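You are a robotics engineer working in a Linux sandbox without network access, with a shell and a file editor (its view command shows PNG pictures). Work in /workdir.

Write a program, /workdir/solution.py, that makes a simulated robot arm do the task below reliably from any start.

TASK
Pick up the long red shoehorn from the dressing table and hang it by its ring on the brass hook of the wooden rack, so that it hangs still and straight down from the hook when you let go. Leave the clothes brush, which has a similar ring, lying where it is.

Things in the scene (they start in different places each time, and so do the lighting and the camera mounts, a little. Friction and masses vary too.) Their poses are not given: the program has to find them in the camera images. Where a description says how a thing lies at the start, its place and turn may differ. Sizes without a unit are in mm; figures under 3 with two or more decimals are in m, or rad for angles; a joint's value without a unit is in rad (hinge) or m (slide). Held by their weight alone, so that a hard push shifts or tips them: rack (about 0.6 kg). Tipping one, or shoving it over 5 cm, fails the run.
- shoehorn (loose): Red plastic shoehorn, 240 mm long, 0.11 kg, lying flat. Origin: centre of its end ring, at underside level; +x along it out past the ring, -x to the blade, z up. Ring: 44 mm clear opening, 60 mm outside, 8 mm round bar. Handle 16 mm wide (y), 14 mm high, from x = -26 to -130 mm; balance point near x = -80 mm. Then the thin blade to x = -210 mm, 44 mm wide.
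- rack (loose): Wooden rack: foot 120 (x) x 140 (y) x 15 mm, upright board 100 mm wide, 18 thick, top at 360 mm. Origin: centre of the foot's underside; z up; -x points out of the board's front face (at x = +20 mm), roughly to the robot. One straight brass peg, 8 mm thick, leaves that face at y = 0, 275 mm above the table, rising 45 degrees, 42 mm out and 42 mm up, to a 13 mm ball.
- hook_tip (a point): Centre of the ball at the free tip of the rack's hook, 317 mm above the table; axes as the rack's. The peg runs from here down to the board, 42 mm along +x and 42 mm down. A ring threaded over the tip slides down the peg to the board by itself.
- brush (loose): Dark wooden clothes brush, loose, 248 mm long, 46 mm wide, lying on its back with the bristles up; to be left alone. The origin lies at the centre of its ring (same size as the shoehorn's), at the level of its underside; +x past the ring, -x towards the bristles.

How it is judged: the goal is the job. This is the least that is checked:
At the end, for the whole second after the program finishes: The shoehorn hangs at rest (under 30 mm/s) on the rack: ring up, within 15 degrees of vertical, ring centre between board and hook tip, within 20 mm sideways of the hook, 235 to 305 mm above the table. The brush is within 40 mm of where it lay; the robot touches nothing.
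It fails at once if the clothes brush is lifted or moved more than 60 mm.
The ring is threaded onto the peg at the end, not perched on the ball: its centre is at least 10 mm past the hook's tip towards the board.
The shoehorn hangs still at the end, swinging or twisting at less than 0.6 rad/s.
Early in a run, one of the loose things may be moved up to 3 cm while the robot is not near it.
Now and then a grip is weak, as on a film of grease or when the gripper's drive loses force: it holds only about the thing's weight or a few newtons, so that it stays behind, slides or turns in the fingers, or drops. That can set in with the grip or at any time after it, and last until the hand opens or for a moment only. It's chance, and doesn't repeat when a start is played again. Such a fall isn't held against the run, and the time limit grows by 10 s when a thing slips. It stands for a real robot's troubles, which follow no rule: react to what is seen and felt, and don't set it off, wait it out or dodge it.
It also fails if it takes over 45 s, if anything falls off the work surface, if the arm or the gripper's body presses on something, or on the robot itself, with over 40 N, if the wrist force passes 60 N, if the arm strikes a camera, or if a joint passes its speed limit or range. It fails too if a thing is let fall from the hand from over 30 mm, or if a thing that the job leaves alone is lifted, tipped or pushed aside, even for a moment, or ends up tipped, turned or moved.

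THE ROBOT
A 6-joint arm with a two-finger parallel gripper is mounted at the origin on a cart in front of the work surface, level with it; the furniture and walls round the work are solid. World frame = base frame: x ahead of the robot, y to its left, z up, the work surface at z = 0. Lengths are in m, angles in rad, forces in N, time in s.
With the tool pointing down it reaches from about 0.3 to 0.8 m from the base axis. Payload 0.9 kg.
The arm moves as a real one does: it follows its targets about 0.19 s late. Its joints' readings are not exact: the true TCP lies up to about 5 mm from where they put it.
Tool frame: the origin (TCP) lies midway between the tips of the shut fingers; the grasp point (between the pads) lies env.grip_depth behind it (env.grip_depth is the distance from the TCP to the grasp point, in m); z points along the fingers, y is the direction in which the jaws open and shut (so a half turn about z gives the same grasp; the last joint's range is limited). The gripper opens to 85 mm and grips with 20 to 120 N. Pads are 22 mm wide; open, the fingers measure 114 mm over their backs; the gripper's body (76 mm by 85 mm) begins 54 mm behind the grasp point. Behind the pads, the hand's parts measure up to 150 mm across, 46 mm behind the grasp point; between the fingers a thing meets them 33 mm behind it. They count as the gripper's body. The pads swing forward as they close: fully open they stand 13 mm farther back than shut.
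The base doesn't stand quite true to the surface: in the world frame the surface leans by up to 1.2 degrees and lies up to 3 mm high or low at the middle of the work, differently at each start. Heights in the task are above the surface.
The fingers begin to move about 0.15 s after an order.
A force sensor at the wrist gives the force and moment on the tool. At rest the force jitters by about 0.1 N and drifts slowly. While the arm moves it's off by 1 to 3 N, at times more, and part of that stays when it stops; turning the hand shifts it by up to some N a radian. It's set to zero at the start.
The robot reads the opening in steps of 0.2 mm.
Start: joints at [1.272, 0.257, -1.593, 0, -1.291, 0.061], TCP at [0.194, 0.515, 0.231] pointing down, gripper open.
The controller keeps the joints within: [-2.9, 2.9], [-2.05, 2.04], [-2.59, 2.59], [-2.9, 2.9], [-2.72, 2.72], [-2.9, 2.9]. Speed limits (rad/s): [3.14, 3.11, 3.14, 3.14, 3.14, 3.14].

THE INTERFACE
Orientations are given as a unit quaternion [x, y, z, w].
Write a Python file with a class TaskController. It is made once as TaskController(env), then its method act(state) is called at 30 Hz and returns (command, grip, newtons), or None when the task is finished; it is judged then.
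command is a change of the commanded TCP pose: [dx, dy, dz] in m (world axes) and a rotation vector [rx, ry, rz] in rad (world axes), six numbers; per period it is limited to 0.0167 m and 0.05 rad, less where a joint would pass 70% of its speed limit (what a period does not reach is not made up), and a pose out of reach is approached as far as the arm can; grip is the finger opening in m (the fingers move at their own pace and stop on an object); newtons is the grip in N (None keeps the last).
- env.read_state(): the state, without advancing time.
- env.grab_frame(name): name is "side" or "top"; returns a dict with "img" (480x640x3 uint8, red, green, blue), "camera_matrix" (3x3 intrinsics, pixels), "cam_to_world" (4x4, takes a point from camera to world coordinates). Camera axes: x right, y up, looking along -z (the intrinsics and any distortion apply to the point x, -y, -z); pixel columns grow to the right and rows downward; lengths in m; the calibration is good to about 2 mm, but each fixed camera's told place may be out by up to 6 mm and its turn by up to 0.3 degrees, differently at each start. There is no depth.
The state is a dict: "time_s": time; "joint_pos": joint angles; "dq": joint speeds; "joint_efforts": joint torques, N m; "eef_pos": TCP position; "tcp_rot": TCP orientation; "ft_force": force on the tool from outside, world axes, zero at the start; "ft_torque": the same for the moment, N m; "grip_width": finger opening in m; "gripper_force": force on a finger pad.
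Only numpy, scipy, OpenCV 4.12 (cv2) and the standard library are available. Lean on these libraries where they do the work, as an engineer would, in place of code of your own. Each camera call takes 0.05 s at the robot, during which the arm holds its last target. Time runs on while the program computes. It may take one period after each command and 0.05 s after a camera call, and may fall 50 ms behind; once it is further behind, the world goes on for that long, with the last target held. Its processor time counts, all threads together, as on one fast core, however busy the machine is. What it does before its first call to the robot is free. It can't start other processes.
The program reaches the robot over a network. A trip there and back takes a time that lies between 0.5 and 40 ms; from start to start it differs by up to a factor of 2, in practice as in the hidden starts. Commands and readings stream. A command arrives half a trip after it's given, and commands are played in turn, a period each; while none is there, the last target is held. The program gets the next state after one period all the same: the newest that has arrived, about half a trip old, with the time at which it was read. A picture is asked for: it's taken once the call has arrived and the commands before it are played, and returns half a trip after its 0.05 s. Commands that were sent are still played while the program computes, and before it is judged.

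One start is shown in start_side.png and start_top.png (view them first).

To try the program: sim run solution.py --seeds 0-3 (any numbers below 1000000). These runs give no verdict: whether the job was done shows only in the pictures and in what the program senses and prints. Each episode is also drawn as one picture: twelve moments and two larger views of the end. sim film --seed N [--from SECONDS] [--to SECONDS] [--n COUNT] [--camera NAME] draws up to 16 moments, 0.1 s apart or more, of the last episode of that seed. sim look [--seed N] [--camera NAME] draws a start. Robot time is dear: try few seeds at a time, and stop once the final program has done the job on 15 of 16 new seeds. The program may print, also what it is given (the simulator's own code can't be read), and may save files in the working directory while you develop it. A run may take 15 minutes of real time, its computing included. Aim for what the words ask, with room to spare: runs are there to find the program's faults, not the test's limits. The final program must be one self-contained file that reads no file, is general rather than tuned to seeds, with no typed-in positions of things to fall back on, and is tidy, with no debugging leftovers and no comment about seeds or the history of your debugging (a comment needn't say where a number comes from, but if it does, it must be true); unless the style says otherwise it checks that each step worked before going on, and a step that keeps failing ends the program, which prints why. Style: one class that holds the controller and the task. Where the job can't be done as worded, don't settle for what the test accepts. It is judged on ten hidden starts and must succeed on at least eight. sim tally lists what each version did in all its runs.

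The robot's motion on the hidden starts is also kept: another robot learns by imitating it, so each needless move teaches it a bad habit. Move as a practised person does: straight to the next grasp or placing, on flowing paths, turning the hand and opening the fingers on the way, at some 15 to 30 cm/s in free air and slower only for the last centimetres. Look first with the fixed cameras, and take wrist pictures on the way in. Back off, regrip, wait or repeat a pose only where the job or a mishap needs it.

View /workdir/start_side.png

View /workdir/start_top.png

```bash
cd /workdir; ls -la; sim --help; sim run --help; sim look --help; sim film --help; nproc; python3 -c "import scipy, matplotlib; print(scipy.__version__)"
```

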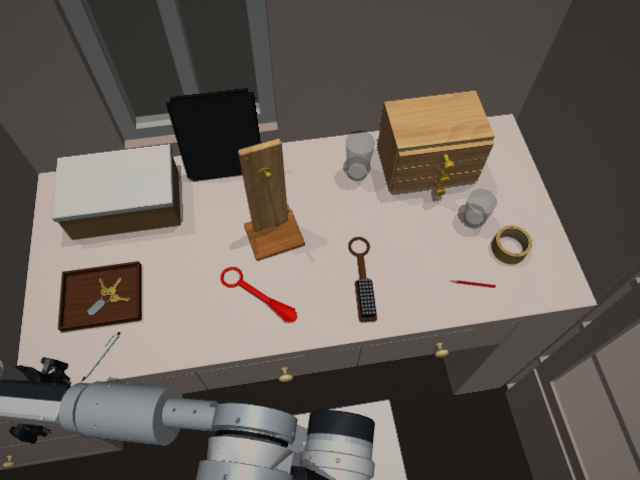

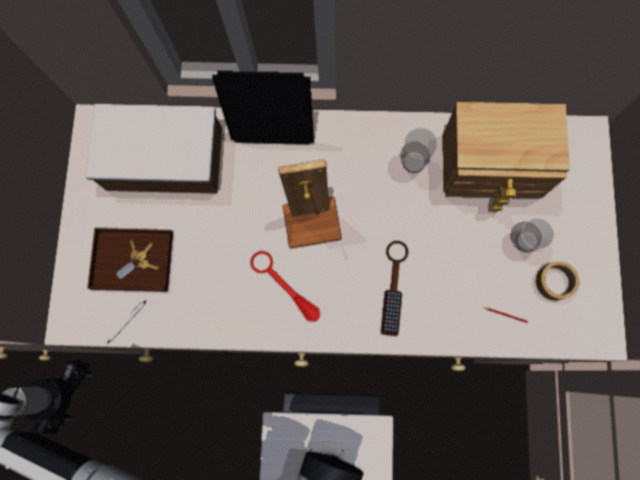

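```text
total 756
drwxr-xr-x  3 agent agent   4096 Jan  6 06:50 .
drwxr-xr-x 23 root  root    4096 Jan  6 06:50 ..
drwxr-xr-x  2 agent agent   4096 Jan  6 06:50 pics
-rw-r--r--  1 agent agent 347421 Jan  1  1970 start_side.png
-rw-r--r--  1 agent agent 411933 Jan  1  1970 start_top.png
usage: sim [-h] {run,look,film,tally} ...

positional arguments:
  {run,look,film,tally}

options:
  -h, --help            show this help message and exit
usage: sim run [-h] [--seeds SEEDS] [--film] program

positional arguments:
  program

options:
  -h, --help     show this help message and exit
  --seeds SEEDS
  --film
usage: sim look [-h] [--seed SEED] [--camera CAMERA]

options:
  -h, --help       show this help message and exit
  --seed SEED
  --camera CAMERA
usage: sim film [-h] [--seed SEED] [--from START] [--to STOP] [--n N]
                [--camera CAMERA]

options:
  -h, --help       show this help message and exit
  --seed SEED
  --from START
  --to STOP
  --n N
  --camera CAMERA
4
Traceback (most recent call last):
  File "<string>", line 1, in <module>
    import scipy, matplotlib; print(scipy.__version__)
    ^^^^^^^^^^^^^^^^^^^^^^^^
ModuleNotFoundError: No module named 'matplotlib'
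```

```bash
cd /workdir; mkdir -p data; cat > cap.py <<'E'
import numpy as np, pickle, time, os
class TaskController:
    def __init__(s, env):
        s.env=env
    def act(s, st):
        d={n:s.env.grab_frame(n) for n in ("side","top")}
        d['st']=st; d['gd']=s.env.grip_depth
        k=len(os.listdir('/workdir/data'))
        pickle.dump(d,open('/workdir/data/c%02d_%d.pk'%(k,os.getpid()),'wb'))
        np.set_printoptions(precision=4,suppress=True)
        print(k,st, s.env.grip_depth, [a for a in dir(s.env) if a[0]!='_'])
        for n in ("side","top"): print({a:b for a,b in d[n].items() if a!='img'})
        return None
E
time sim run cap.py --seeds 0-1; ls data pics
```

```text
seed 0: ran (1.42 s)
  peaks (forces smoothed over 0.04 s; joint_speed as a share of its limit): {'wrist_N': 0.02, 'joint_speed': 0.0}
  printed:
    1 {'time_s': 0.0, 'joint_pos': array([ 1.2716,  0.2577, -1.594 ,  0.0001, -1.2911,  0.0606]), 'dq': array([ 0.0003, -0.0003, -0.001 , -0.0007, -0.0012, -0.0002]), 'joint_efforts': array([ -0.033 , -20.8805,  12.8283,  -0.5867,  -0.0178,   0.0054]), 'eef_pos': array([0.1935, 0.5145, 0.2307]), 'tcp_rot': array([ 0.8222,  0.5692, -0.0005,  0.0003]), 'ft_force': array([0., 0., 0.]), 'ft_torque': array([-0.    , -0.0005,  0.0003]), 'gripper_force': 0.0, 'grip_width': 0.08535999999999999} 0.0187 ['MotionError', 'grab_frame', 'grip_depth', 'read_state']
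    {'camera_matrix': array([[550.1197,   0.    , 313.7415],
           [  0.    , 550.1197, 229.2911],
           [  0.    ,   0.    ,   1.    ]]), 'cam_to_world': array([[-0.1907,  0.8392, -0.5093, -0.1414],
           [-0.9814, -0.1746,  0.0797,  0.0674],
           [-0.022 ,  0.5151,  0.8569,  1.3266],
           [ 0.    ,  0.    ,  0.    ,  1.    ]])}
    {'camera_matrix': array([[591.3213,   0.    , 334.392 ],
           [  0.    , 591.3213, 238.7981],
           [  0.    ,   0.    ,   1.    ]]), 'cam_to_world': array([[-0.0045,  0.9788, -0.2049,  0.2824],
           [-0.9999, -0.0064, -0.0089, -0.0212],
           [-0.01  ,  0.2049,  0.9787,  1.4845],
           [ 0.    ,  0.    ,  0.    ,  1.    ]])}
seed 1: ran (1.42 s)
  peaks (forces smoothed over 0.04 s; joint_speed as a share of its limit): {'wrist_N': 0.02, 'joint_speed': 0.0}
  printed:
    0 {'time_s': 0.0, 'joint_pos': array([ 1.2716,  0.2577, -1.594 ,  0.0001, -1.2911,  0.0606]), 'dq': array([ 0.0001,  0.0001, -0.001 , -0.0001,  0.0009,  0.0011]), 'joint_efforts': array([ -0.3385, -26.1425,  12.9214,  -0.6103,   0.0289,   0.0126]), 'eef_pos': array([0.1935, 0.5145, 0.2307]), 'tcp_rot': array([ 0.8222,  0.5692, -0.0005,  0.0003]), 'ft_force': array([0., 0., 0.]), 'ft_torque': array([0.0053, 0.0035, 0.002 ]), 'gripper_force': 0.0, 'grip_width': 0.08535999999999999} 0.0187 ['MotionError', 'grab_frame', 'grip_depth', 'read_state']
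    {'camera_matrix': array([[550.1197,   0.    , 313.7415],
           [  0.    , 550.1197, 229.2911],
           [  0.    ,   0.    ,   1.    ]]), 'cam_to_world': array([[-0.2051,  0.8566, -0.4735, -0.1019],
           [-0.9787, -0.1789,  0.1003,  0.0886],
           [ 0.0012,  0.484 ,  0.8751,  1.3564],
           [ 0.    ,  0.    ,  0.    ,  1.    ]])}
    {'camera_matrix': array([[591.3213,   0.    , 334.392 ],
           [  0.    , 591.3213, 238.7981],
           [  0.    ,   0.    ,   1.    ]]), 'cam_to_world': array([[-0.0189,  0.9861, -0.1649,  0.3062],
           [-0.9998, -0.0179,  0.0078, -0.0137],
           [ 0.0047,  0.165 ,  0.9863,  1.4811],
           [ 0.    ,  0.    ,  0.    ,  1.    ]])}
2 run
data:
c00_875.pk
c01_874.pk

pics:

real	0m13.413s
user	0m0.048s
sys	0m0.012s
```

```bash
cd /workdir; sed -i '/print/d' cap.py; sim run cap.py --seeds 2-13 | tail -3; ls data pics; cat > mont.py <<'E'
import pickle,glob,cv2,numpy as np
fs=sorted(glob.glob('data/c*.pk'))
for n in ('top','side'):
    ims=[pickle.load(open(f,'rb'))[n]['img'][...,::-1] for f in fs[:12]]
    cv2.imwrite(f'm_{n}.png',np.vstack([np.hstack([i[40:400] for i in ims[k:k+3]]) for k in range(0,12,3)]))
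E
python3 mont.py
```

View /workdir/m_top.png

View /workdir/m_side.png

```text
seed 13: ran (1.43 s)
  peaks (forces smoothed over 0.04 s; joint_speed as a share of its limit): {'wrist_N': 0.02, 'joint_speed': 0.0}
12 run
data:
c00_875.pk
c01_874.pk
c02_918.pk
c03_914.pk
c04_919.pk
c05_915.pk
c06_951.pk
c07_948.pk
c08_954.pk
c09_957.pk
c10_980.pk
c11_983.pk
c12_986.pk
c13_994.pk

pics:
```

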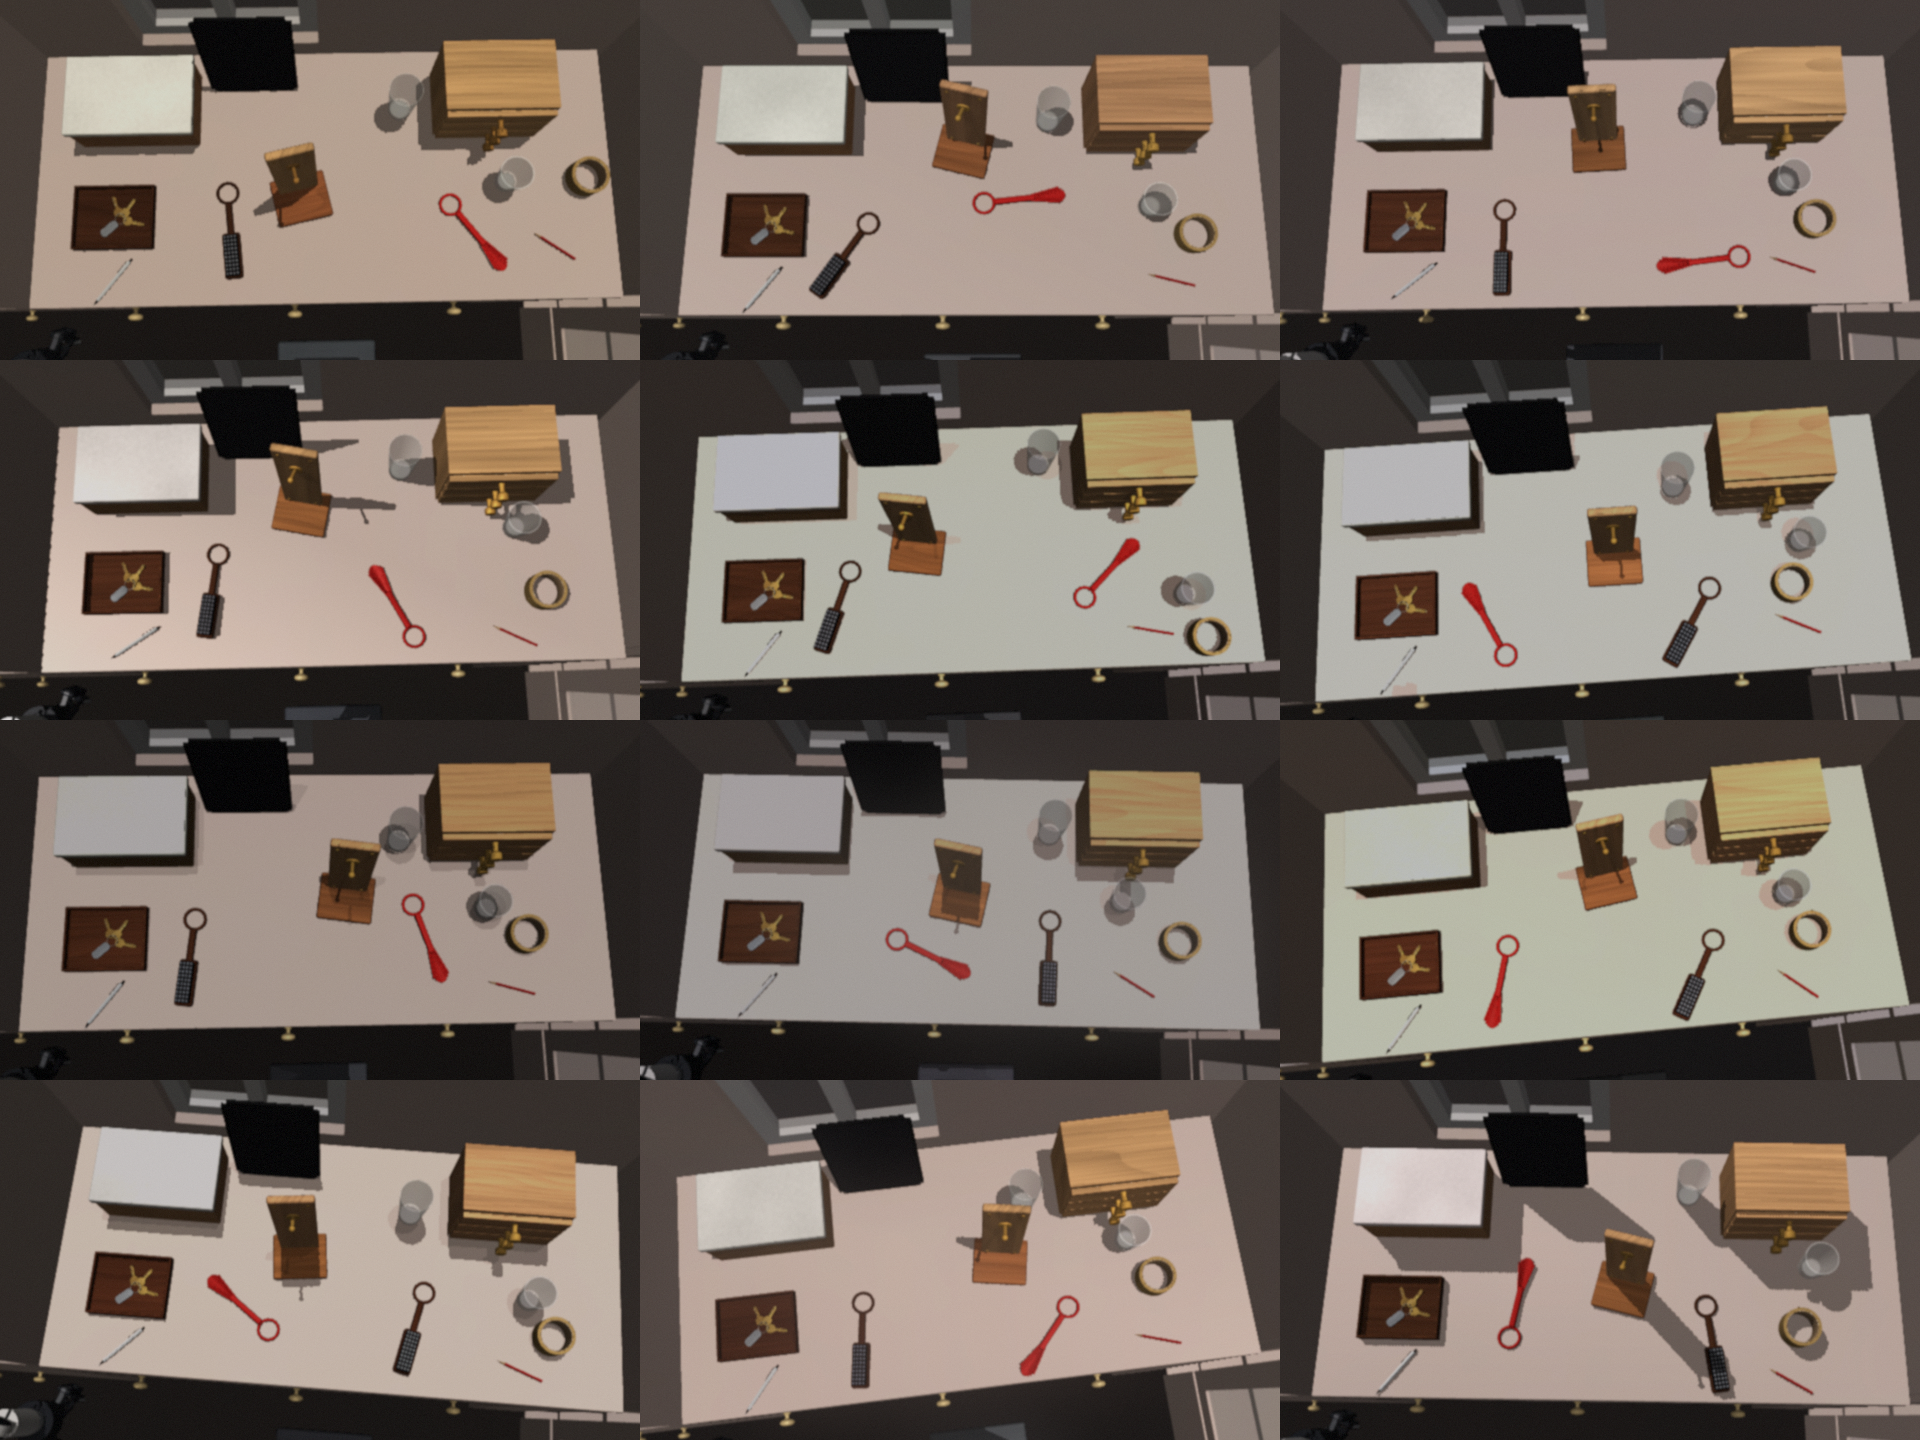

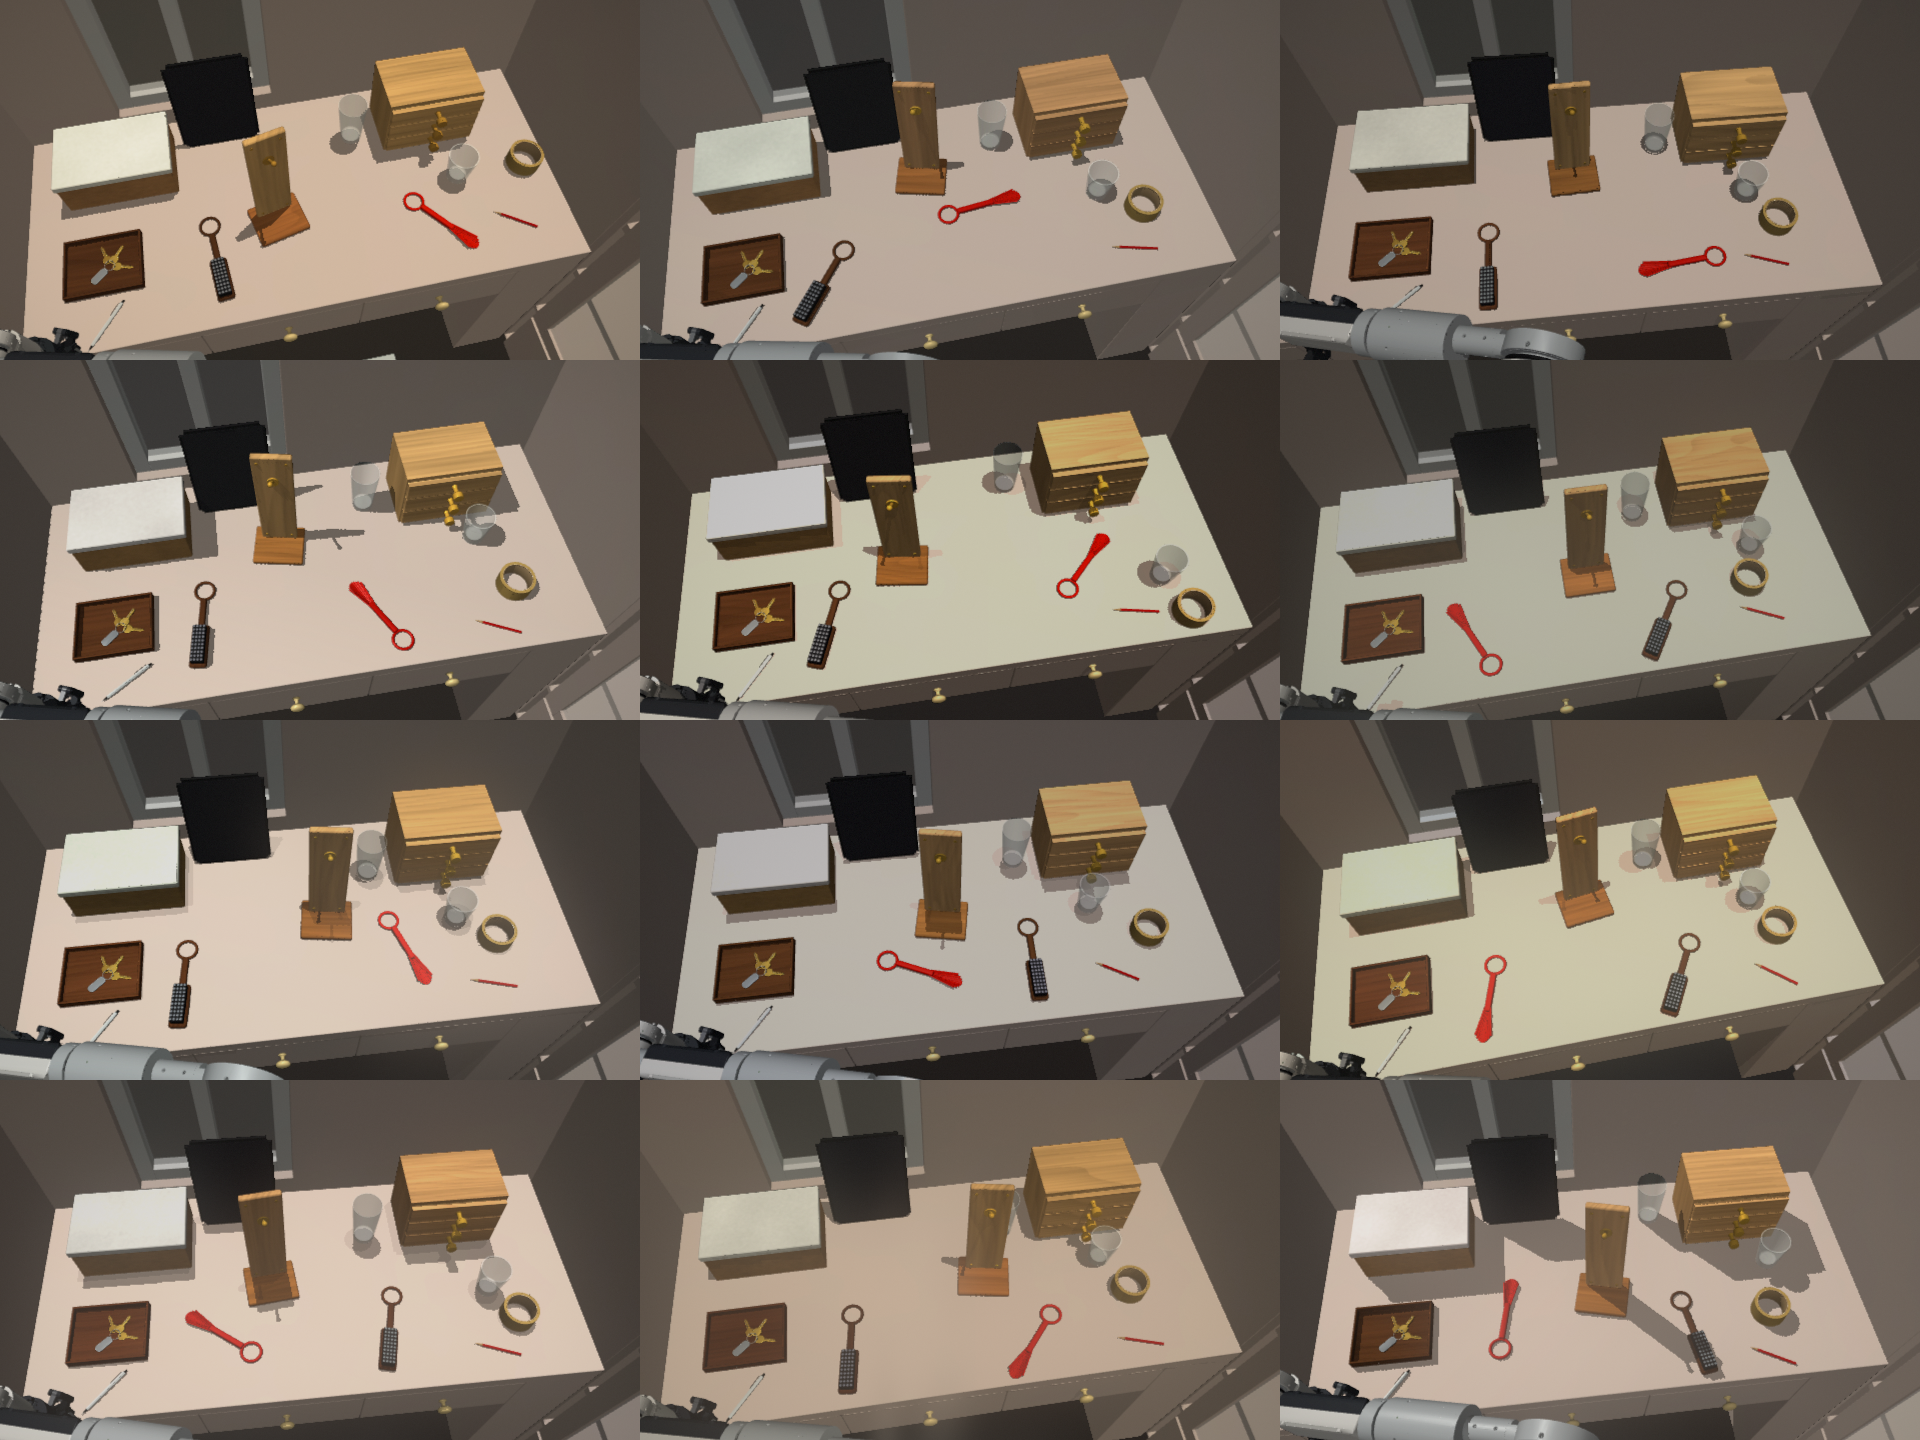

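```bash
cd /workdir; cat > probe.py <<'E'
import numpy as np, pickle
from scipy.spatial.transform import Rotation as R
class TaskController:
    def __init__(s, env):
        s.env=env; s.log=[]; s.g=s.run()
    def run(s):
        def seg(d,r,T,g=0.085):
            n=int(T*30)
            u=np.linspace(0,1,n+1); u=np.diff(u**3*(10-15*u+6*u*u))
            for k in u: yield np.r_[np.array(d)*k,np.array(r)*k],g,40
            for k in range(15): yield np.zeros(6),g,40
        yield from seg([0.1,-0.15,0.12],[0,0,0.5],1.5)
        yield from seg([0.05,-0.1,0.0],[0.5,0,0],1.2,0.04)
        yield from seg([0.0,0,0.05],[-0.8,-0.3,0],1.5,0.016)
        yield from seg([-0.03,0.1,-0.05],[0,0.6,-1.0],1.5,0.0)
    def act(s, st):
        c=next(s.g,None)
        s.log.append((st,c))
        if c is None: pickle.dump(s.log,open('/workdir/data/probe.pk','wb'))
        return c
E
sim run probe.py --seeds 0; ls pics
cat > fk.py <<'E'
import pickle,numpy as np
from scipy.spatial.transform import Rotation as R
from scipy.optimize import least_squares
np.set_printoptions(precision=5,suppress=True,linewidth=150)
L=pickle.load(open('data/probe.pk','rb'))
q=np.array([s['joint_pos'] for s,c in L]);p=np.array([s['eef_pos'] for s,c in L]);r=R.from_quat([s['tcp_rot'] for s,c in L])
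print(q.min(0),q.max(0))
def fk(x,q):
    w=x[:18].reshape(6,3);w=w/np.linalg.norm(w,axis=1)[:,None];o=x[18:39].reshape(7,3)
    Rr=R.identity(len(q));P=np.zeros((len(q),3))
    for i in range(6):
        P=P+Rr.apply(o[i]);Rr=Rr*R.from_rotvec(q[:,i:i+1]*w[i])
    return P+Rr.apply(o[6]),Rr*R.from_rotvec(x[39:])
best=None
for s4 in(1,-1):
  for s6 in (1,-1):
    x0=np.r_[0,0,1, 0,1,0, 0,-1,0, 0,0,s4, 0,-1,0, 0,0,s6, 0,0,0, 0,0,.28, 0,0,.4, 0,0,0, 0,0,.3, 0,0,0, 0,0,.25, 0,0,0.].astype(float)
    x0[39:]=(fk(x0,q[:1])[1].inv()*r[:1]).as_rotvec()[0]
    def f(x):
        P,Q=fk(x,q[::3]);return np.r_[(P-p[::3]).ravel(),.3*(Q*r[::3].inv()).as_rotvec().ravel(),1e-4*(x-x0)]
    o=least_squares(f,x0,max_nfev=40);print(s4,s6,o.cost)
    if best is None or o.cost<best.cost:best=o
x=best.x;print(x[:18].reshape(6,3),x[18:39].reshape(7,3),x[39:],np.abs(best.fun).max())
E
python3 fk.py
```

```text
seed 0: ran (9.01 s)
  peaks (forces smoothed over 0.04 s; joint_speed as a share of its limit): {'wrist_N': 0.61, 'joint_speed': 0.35}
seed 0 drawn, picture: /workdir/pics/film_15_0.png
1 run
film_15_0.png
[ 0.40748 -0.24498 -1.87064 -0.40543 -2.03548 -1.3755 ] [ 1.2716   0.42301 -1.19972  0.47044 -1.29109  0.0606 ]
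1 1 8.082291521675942e-11
1 -1 5.709171327482615e-06
-1 1 0.02083510174471993
-1 -1 0.004153632806371903
[[-0.  0.  1.]
 [ 0.  1. -0.]
 [-0. -1.  0.]
 [ 0.  0.  1.]
 [-0. -1.  0.]
 [ 0.  0.  1.]] [[ 0.       0.      -0.00468]
 [ 0.       0.0042   0.27532]
 [ 0.       0.0042   0.40975]
 [ 0.       0.0042   0.08138]
 [ 0.      -0.02295  0.38138]
 [ 0.      -0.02295  0.02893]
 [ 0.       0.       0.27893]] [-0.       0.       3.14159] 8.137999496904792e-06
```

View /workdir/pics/film_15_0.png

```bash
cd /workdir; cat >> fk.py <<'E'
cum=np.cumsum([c[0][:3] for s,c in L[:-1]],0)+p[0]
for i in range(0,len(L)-1,4): s=L[i][0];print(i,round(s['time_s'],3),p[i],cum[i],s['ft_force'].round(2),s['ft_torque'].round(3),round(s['grip_width'],4),round(s['gripper_force'],1),L[i][1][1])
E
python3 fk.py | tail -60
```

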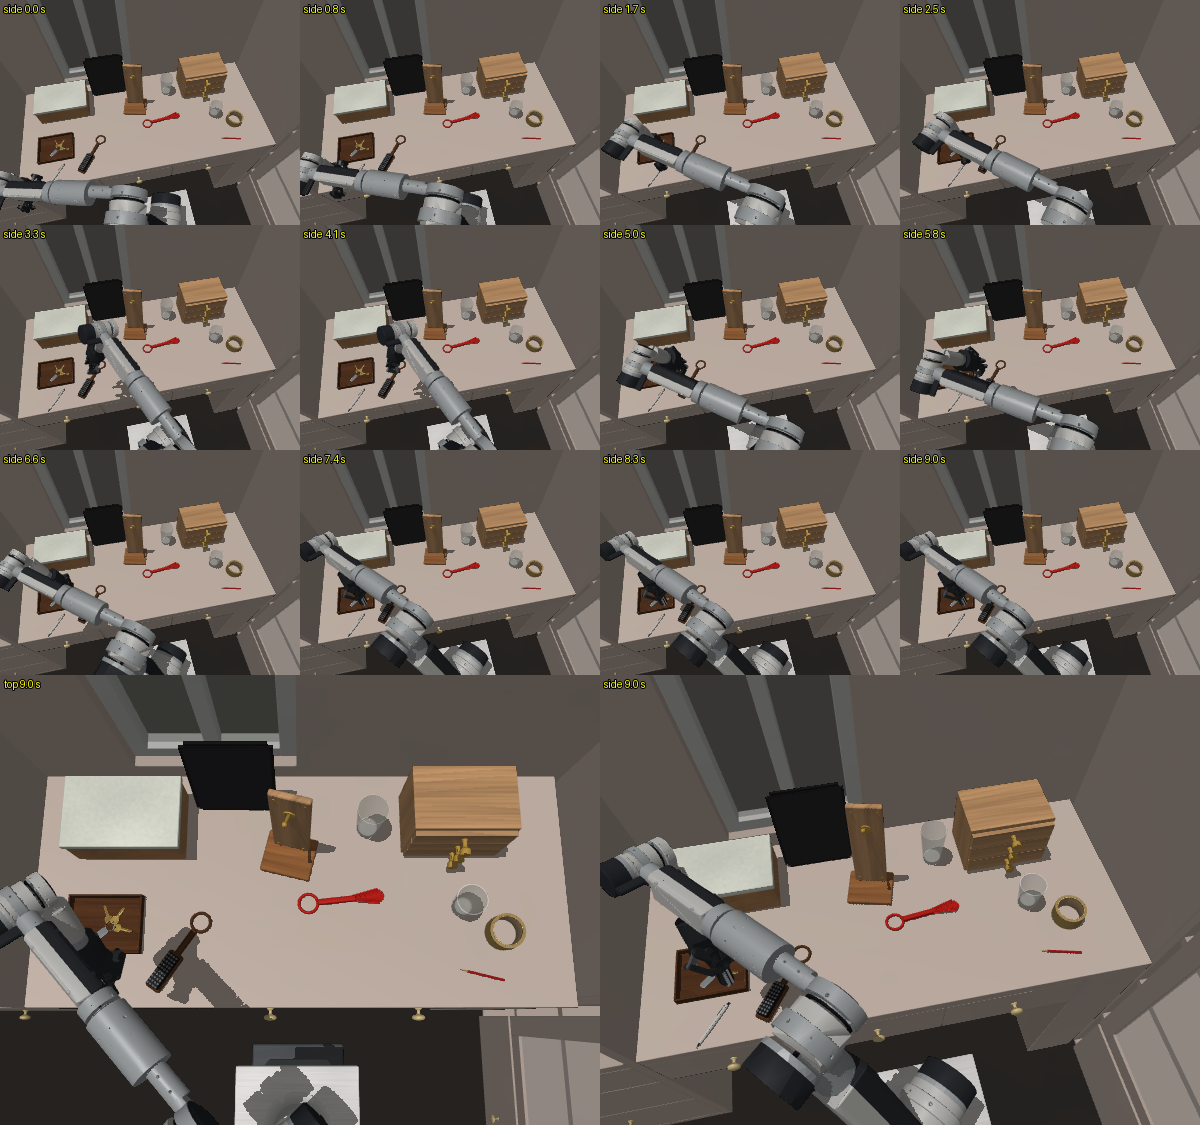

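```text
 [ 0.      -0.02295  0.02893]
 [ 0.       0.       0.27893]] [-0.       0.       3.14159] 8.137999496904792e-06
0 0.0 [0.19353 0.51451 0.23073] [0.19354 0.51449 0.23075] [0. 0. 0.] [-0. -0.  0.] 0.0854 0.0 0.085
4 0.125 [0.19353 0.51451 0.23073] [0.19468 0.51278 0.23212] [ 0.03 -0.03  0.06] [ 0.005 -0.006 -0.001] 0.0854 0.0 0.085
8 0.258 [0.19354 0.5145  0.23074] [0.19932 0.50582 0.23768] [-0.25  0.3  -0.23] [0.005 0.007 0.002] 0.085 0.0 0.085
12 0.392 [0.1958  0.51183 0.23386] [0.2084  0.4922  0.24858] [-1.04  0.44  0.23] [0.031 0.016 0.004] 0.085 0.0 0.085
16 0.525 [0.20215 0.50228 0.24166] [0.22151 0.47254 0.26431] [-0.42  0.57 -1.39] [0.019 0.019 0.   ] 0.085 0.0 0.085
20 0.658 [0.21251 0.48711 0.25406] [0.2373  0.44886 0.28326] [-0.76  0.83 -0.26] [0.026 0.025 0.002] 0.085 0.0 0.085
24 0.792 [0.2264  0.4668  0.27069] [0.25386 0.42401 0.30313] [-0.94  0.76 -0.97] [ 0.012  0.019 -0.002] 0.085 0.0 0.085
28 0.925 [0.24237 0.44341 0.28984] [0.26914 0.40109 0.32147] [-0.48 -0.22 -1.11] [ 0.004  0.002 -0.006] 0.085 0.0 0.085
32 1.058 [0.25825 0.41928 0.3086 ] [0.28134 0.38279 0.33611] [-0.39  0.81  0.11] [-0.001  0.007  0.006] 0.085 0.0 0.085
36 1.192 [0.27166 0.39667 0.32362] [0.2893  0.37085 0.34566] [-0.01 -0.29 -0.25] [-0.018  0.003  0.002] 0.085 0.0 0.085
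40 1.325 [0.28242 0.38034 0.3365 ] [0.29292 0.36543 0.35   ] [-0.89 -0.08 -0.12] [-0.025  0.002  0.   ] 0.085 0.0 0.085
44 1.458 [0.28907 0.37018 0.34452] [0.29353 0.36451 0.35073] [-0.19 -0.38 -0.33] [-0.02  -0.002  0.002] 0.085 0.0 0.085
48 1.592 [0.29208 0.36598 0.34849] [0.29353 0.36451 0.35073] [-0.48  0.27  0.16] [-0.01   0.009 -0.005] 0.085 0.0 0.085
52 1.725 [0.29296 0.36511 0.35002] [0.29353 0.36451 0.35073] [-0.39  0.33 -0.36] [ 0.004  0.005 -0.004] 0.085 0.0 0.085
56 1.858 [0.29322 0.36497 0.35062] [0.29353 0.36451 0.35073] [-0.35 -0.09 -0.36] [0.006 0.008 0.001] 0.085 0.0 0.085
60 1.992 [0.29339 0.36491 0.35095] [0.29354 0.36449 0.35073] [-0.29  0.34 -0.29] [ 0.007  0.011 -0.004] 0.085 0.0 0.04
64 2.125 [0.29351 0.36484 0.35112] [0.29461 0.36236 0.35073] [-0.52  0.26 -0.48] [0.009 0.007 0.   ] 0.085 0.0 0.04
68 2.258 [0.29444 0.3638  0.35243] [0.29871 0.35416 0.35073] [-0.41  0.43  0.14] [0.007 0.025 0.004] 0.0729 0.0 0.04
72 2.392 [0.29665 0.36031 0.35253] [0.30616 0.33924 0.35073] [-0.9   0.43 -0.48] [0.028 0.036 0.005] 0.0537 0.0 0.04
76 2.525 [0.30142 0.34966 0.3518 ] [0.31593 0.31971 0.35073] [-1.46  0.4  -0.03] [-0.011  0.029  0.001] 0.04 0.0 0.04
80 2.658 [0.30922 0.33358 0.3521 ] [0.3262  0.29917 0.35073] [-0.46  0.53  0.  ] [-0.08   0.023  0.014] 0.04 0.0 0.04
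84 2.792 [0.31866 0.31392 0.35245] [0.335   0.28156 0.35073] [-0.07  0.41 -0.64] [-0.159  0.012  0.004] 0.04 0.0 0.04
88 2.925 [0.32825 0.29427 0.35264] [0.34084 0.26988 0.35073] [ 0.65 -0.38 -0.  ] [-0.247  0.001 -0.   ] 0.04 0.0 0.04
92 3.058 [0.33638 0.27826 0.35266] [0.34328 0.26502 0.35073] [-0.01 -0.32  0.86] [-0.302 -0.004 -0.006] 0.04 0.0 0.04
96 3.192 [0.34166 0.26834 0.35265] [0.34353 0.26451 0.35073] [-0.37 -0.83  0.4 ] [-0.327  0.007  0.004] 0.04 0.0 0.04
100 3.325 [0.34365 0.26485 0.35249] [0.34353 0.26451 0.35073] [-0.17 -0.42  0.11] [-0.318  0.013  0.007] 0.04 0.0 0.04
104 3.458 [0.34356 0.26493 0.35199] [0.34353 0.26451 0.35073] [-0.65  0.18  0.39] [-0.309  0.028  0.018] 0.04 0.0 0.04
108 3.592 [0.34334 0.26517 0.35178] [0.34353 0.26451 0.35073] [-0.72  0.32  0.24] [-0.306  0.022  0.007] 0.04 0.0 0.04
112 3.725 [0.34336 0.26511 0.35166] [0.34353 0.26451 0.35077] [-0.83  0.12  0.23] [-0.312  0.024  0.012] 0.04 0.0 0.016
116 3.858 [0.34345 0.265   0.35162] [0.34353 0.26451 0.35169] [-0.63  0.09  0.31] [-0.309  0.02   0.008] 0.04 0.0 0.016
120 3.992 [0.34364 0.26434 0.35119] [0.34353 0.26451 0.35455] [-0.48  0.48  0.54] [-0.306  0.01  -0.005] 0.0216 0.0 0.016
124 4.125 [0.34328 0.2629  0.35034] [0.34353 0.26451 0.35964] [-0.26 -0.73 -0.21] [-0.317  0.016  0.008] 0.016 0.0 0.016
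128 4.258 [0.34391 0.26302 0.35385] [0.34353 0.26451 0.36661] [-0.07 -0.78  0.23] [-0.288  0.026  0.003] 0.016 0.0 0.016
132 4.392 [0.34366 0.26284 0.36087] [0.34353 0.26451 0.37469] [-0.98  0.42 -0.15] [-0.223  0.054  0.004] 0.016 0.0 0.016
136 4.525 [0.34294 0.26271 0.36873] [0.34353 0.26451 0.38291] [-0.03  0.6  -0.29] [-0.148  0.082  0.007] 0.016 0.0 0.016
140 4.658 [0.34261 0.26291 0.37631] [0.34353 0.26451 0.39024] [-0.05 -0.5  -0.22] [-0.049  0.109 -0.001] 0.016 0.0 0.016
144 4.792 [0.34265 0.26334 0.38393] [0.34353 0.26451 0.39585] [-0.72 -0.07 -0.44] [0.039 0.144 0.002] 0.016 0.0 0.016
148 4.925 [0.34285 0.2639  0.39064] [0.34353 0.26451 0.39926] [-0.26  0.36  0.14] [0.111 0.173 0.001] 0.016 0.0 0.016
152 5.058 [0.34302 0.26441 0.39568] [0.34353 0.26451 0.4006 ] [-0.43 -0.26 -0.7 ] [ 0.154  0.189 -0.001] 0.016 0.0 0.016
156 5.192 [0.34315 0.26453 0.39888] [0.34353 0.26451 0.40073] [-0.8  -0.62 -0.45] [ 0.164  0.207 -0.005] 0.016 0.0 0.016
160 5.325 [0.3435  0.2645  0.40059] [0.34353 0.26451 0.40073] [-0.37  0.12 -0.83] [0.192 0.199 0.001] 0.016 0.0 0.016
164 5.458 [0.34373 0.2644  0.40121] [0.34353 0.26451 0.40073] [-0.53 -0.21 -0.41] [ 0.184  0.205 -0.005] 0.016 0.0 0.016
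168 5.592 [0.34377 0.26447 0.40135] [0.34353 0.26451 0.40073] [-0.6  -0.01 -0.5 ] [0.187 0.205 0.001] 0.016 0.0 0.016
172 5.725 [0.34373 0.26461 0.40133] [0.34351 0.26459 0.40069] [-0.3  -0.18 -0.39] [0.193 0.209 0.   ] 0.016 0.0 0.0
176 5.858 [0.34368 0.26471 0.40133] [0.34295 0.26643 0.39977] [-0.37 -0.02 -0.49] [ 0.191  0.203 -0.003] 0.016 0.0 0.0
180 5.992 [0.3438  0.26532 0.40184] [0.34124 0.27215 0.39691] [ 0.16 -0.11 -0.13] [ 0.166  0.182 -0.01 ] 0.0002 0.0 0.0
184 6.125 [0.34147 0.26976 0.40019] [0.33819 0.28232 0.39183] [-0.74 -0.09 -0.16] [ 0.177  0.192 -0.013] 0.0 0.0 0.0
188 6.258 [0.33929 0.27679 0.39649] [0.33401 0.29625 0.38486] [-1.39 -0.91  0.15] [ 0.185  0.144 -0.009] 0.0 0.0 0.0
192 6.392 [0.33582 0.28793 0.39068] [0.32915 0.31243 0.37678] [-0.56 -0.39 -0.31] [ 0.201  0.077 -0.007] 0.0 0.0 0.0
196 6.525 [0.33141 0.30238 0.38287] [0.32423 0.32886 0.36856] [-1.07 -1.14 -0.23] [ 0.221 -0.009 -0.002] 0.0 0.0 0.0
200 6.658 [0.32667 0.3184  0.37399] [0.31983 0.34352 0.36123] [ 1.36  0.11 -0.22] [ 0.223 -0.112 -0.008] 0.0 0.0 0.0
204 6.792 [0.32226 0.33393 0.36543] [0.31646 0.35473 0.35562] [-0.04 -0.36 -0.55] [ 0.194 -0.208 -0.003] 0.0 0.0 0.0
208 6.925 [0.31868 0.34707 0.35842] [0.31441 0.36157 0.3522 ] [-0.68  0.36  0.43] [ 0.166 -0.286 -0.011] 0.0 0.0 0.0
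212 7.058 [0.31616 0.35658 0.35367] [0.31361 0.36424 0.35087] [-0.07 -0.08 -0.03] [ 0.133 -0.335 -0.005] 0.0 0.0 0.0
216 7.192 [0.31467 0.3621  0.35121] [0.31353 0.36451 0.35073] [ 0.26  0.23 -0.03] [ 0.115 -0.371 -0.012] 0.0 0.0 0.0
220 7.325 [0.31381 0.36426 0.35096] [0.31353 0.36451 0.35073] [ 0.42 -0.12 -0.42] [ 0.095 -0.371  0.002] 0.0 0.0 0.0
224 7.458 [0.31347 0.36483 0.35143] [0.31353 0.36451 0.35073] [ 0.08 -0.1  -0.29] [ 0.084 -0.37   0.004] 0.0 0.0 0.0
228 7.592 [0.31343 0.3649  0.35154] [0.31353 0.36451 0.35073] [ 0.28 -0.14 -0.39] [ 0.087 -0.371  0.002] 0.0 0.0 0.0
```

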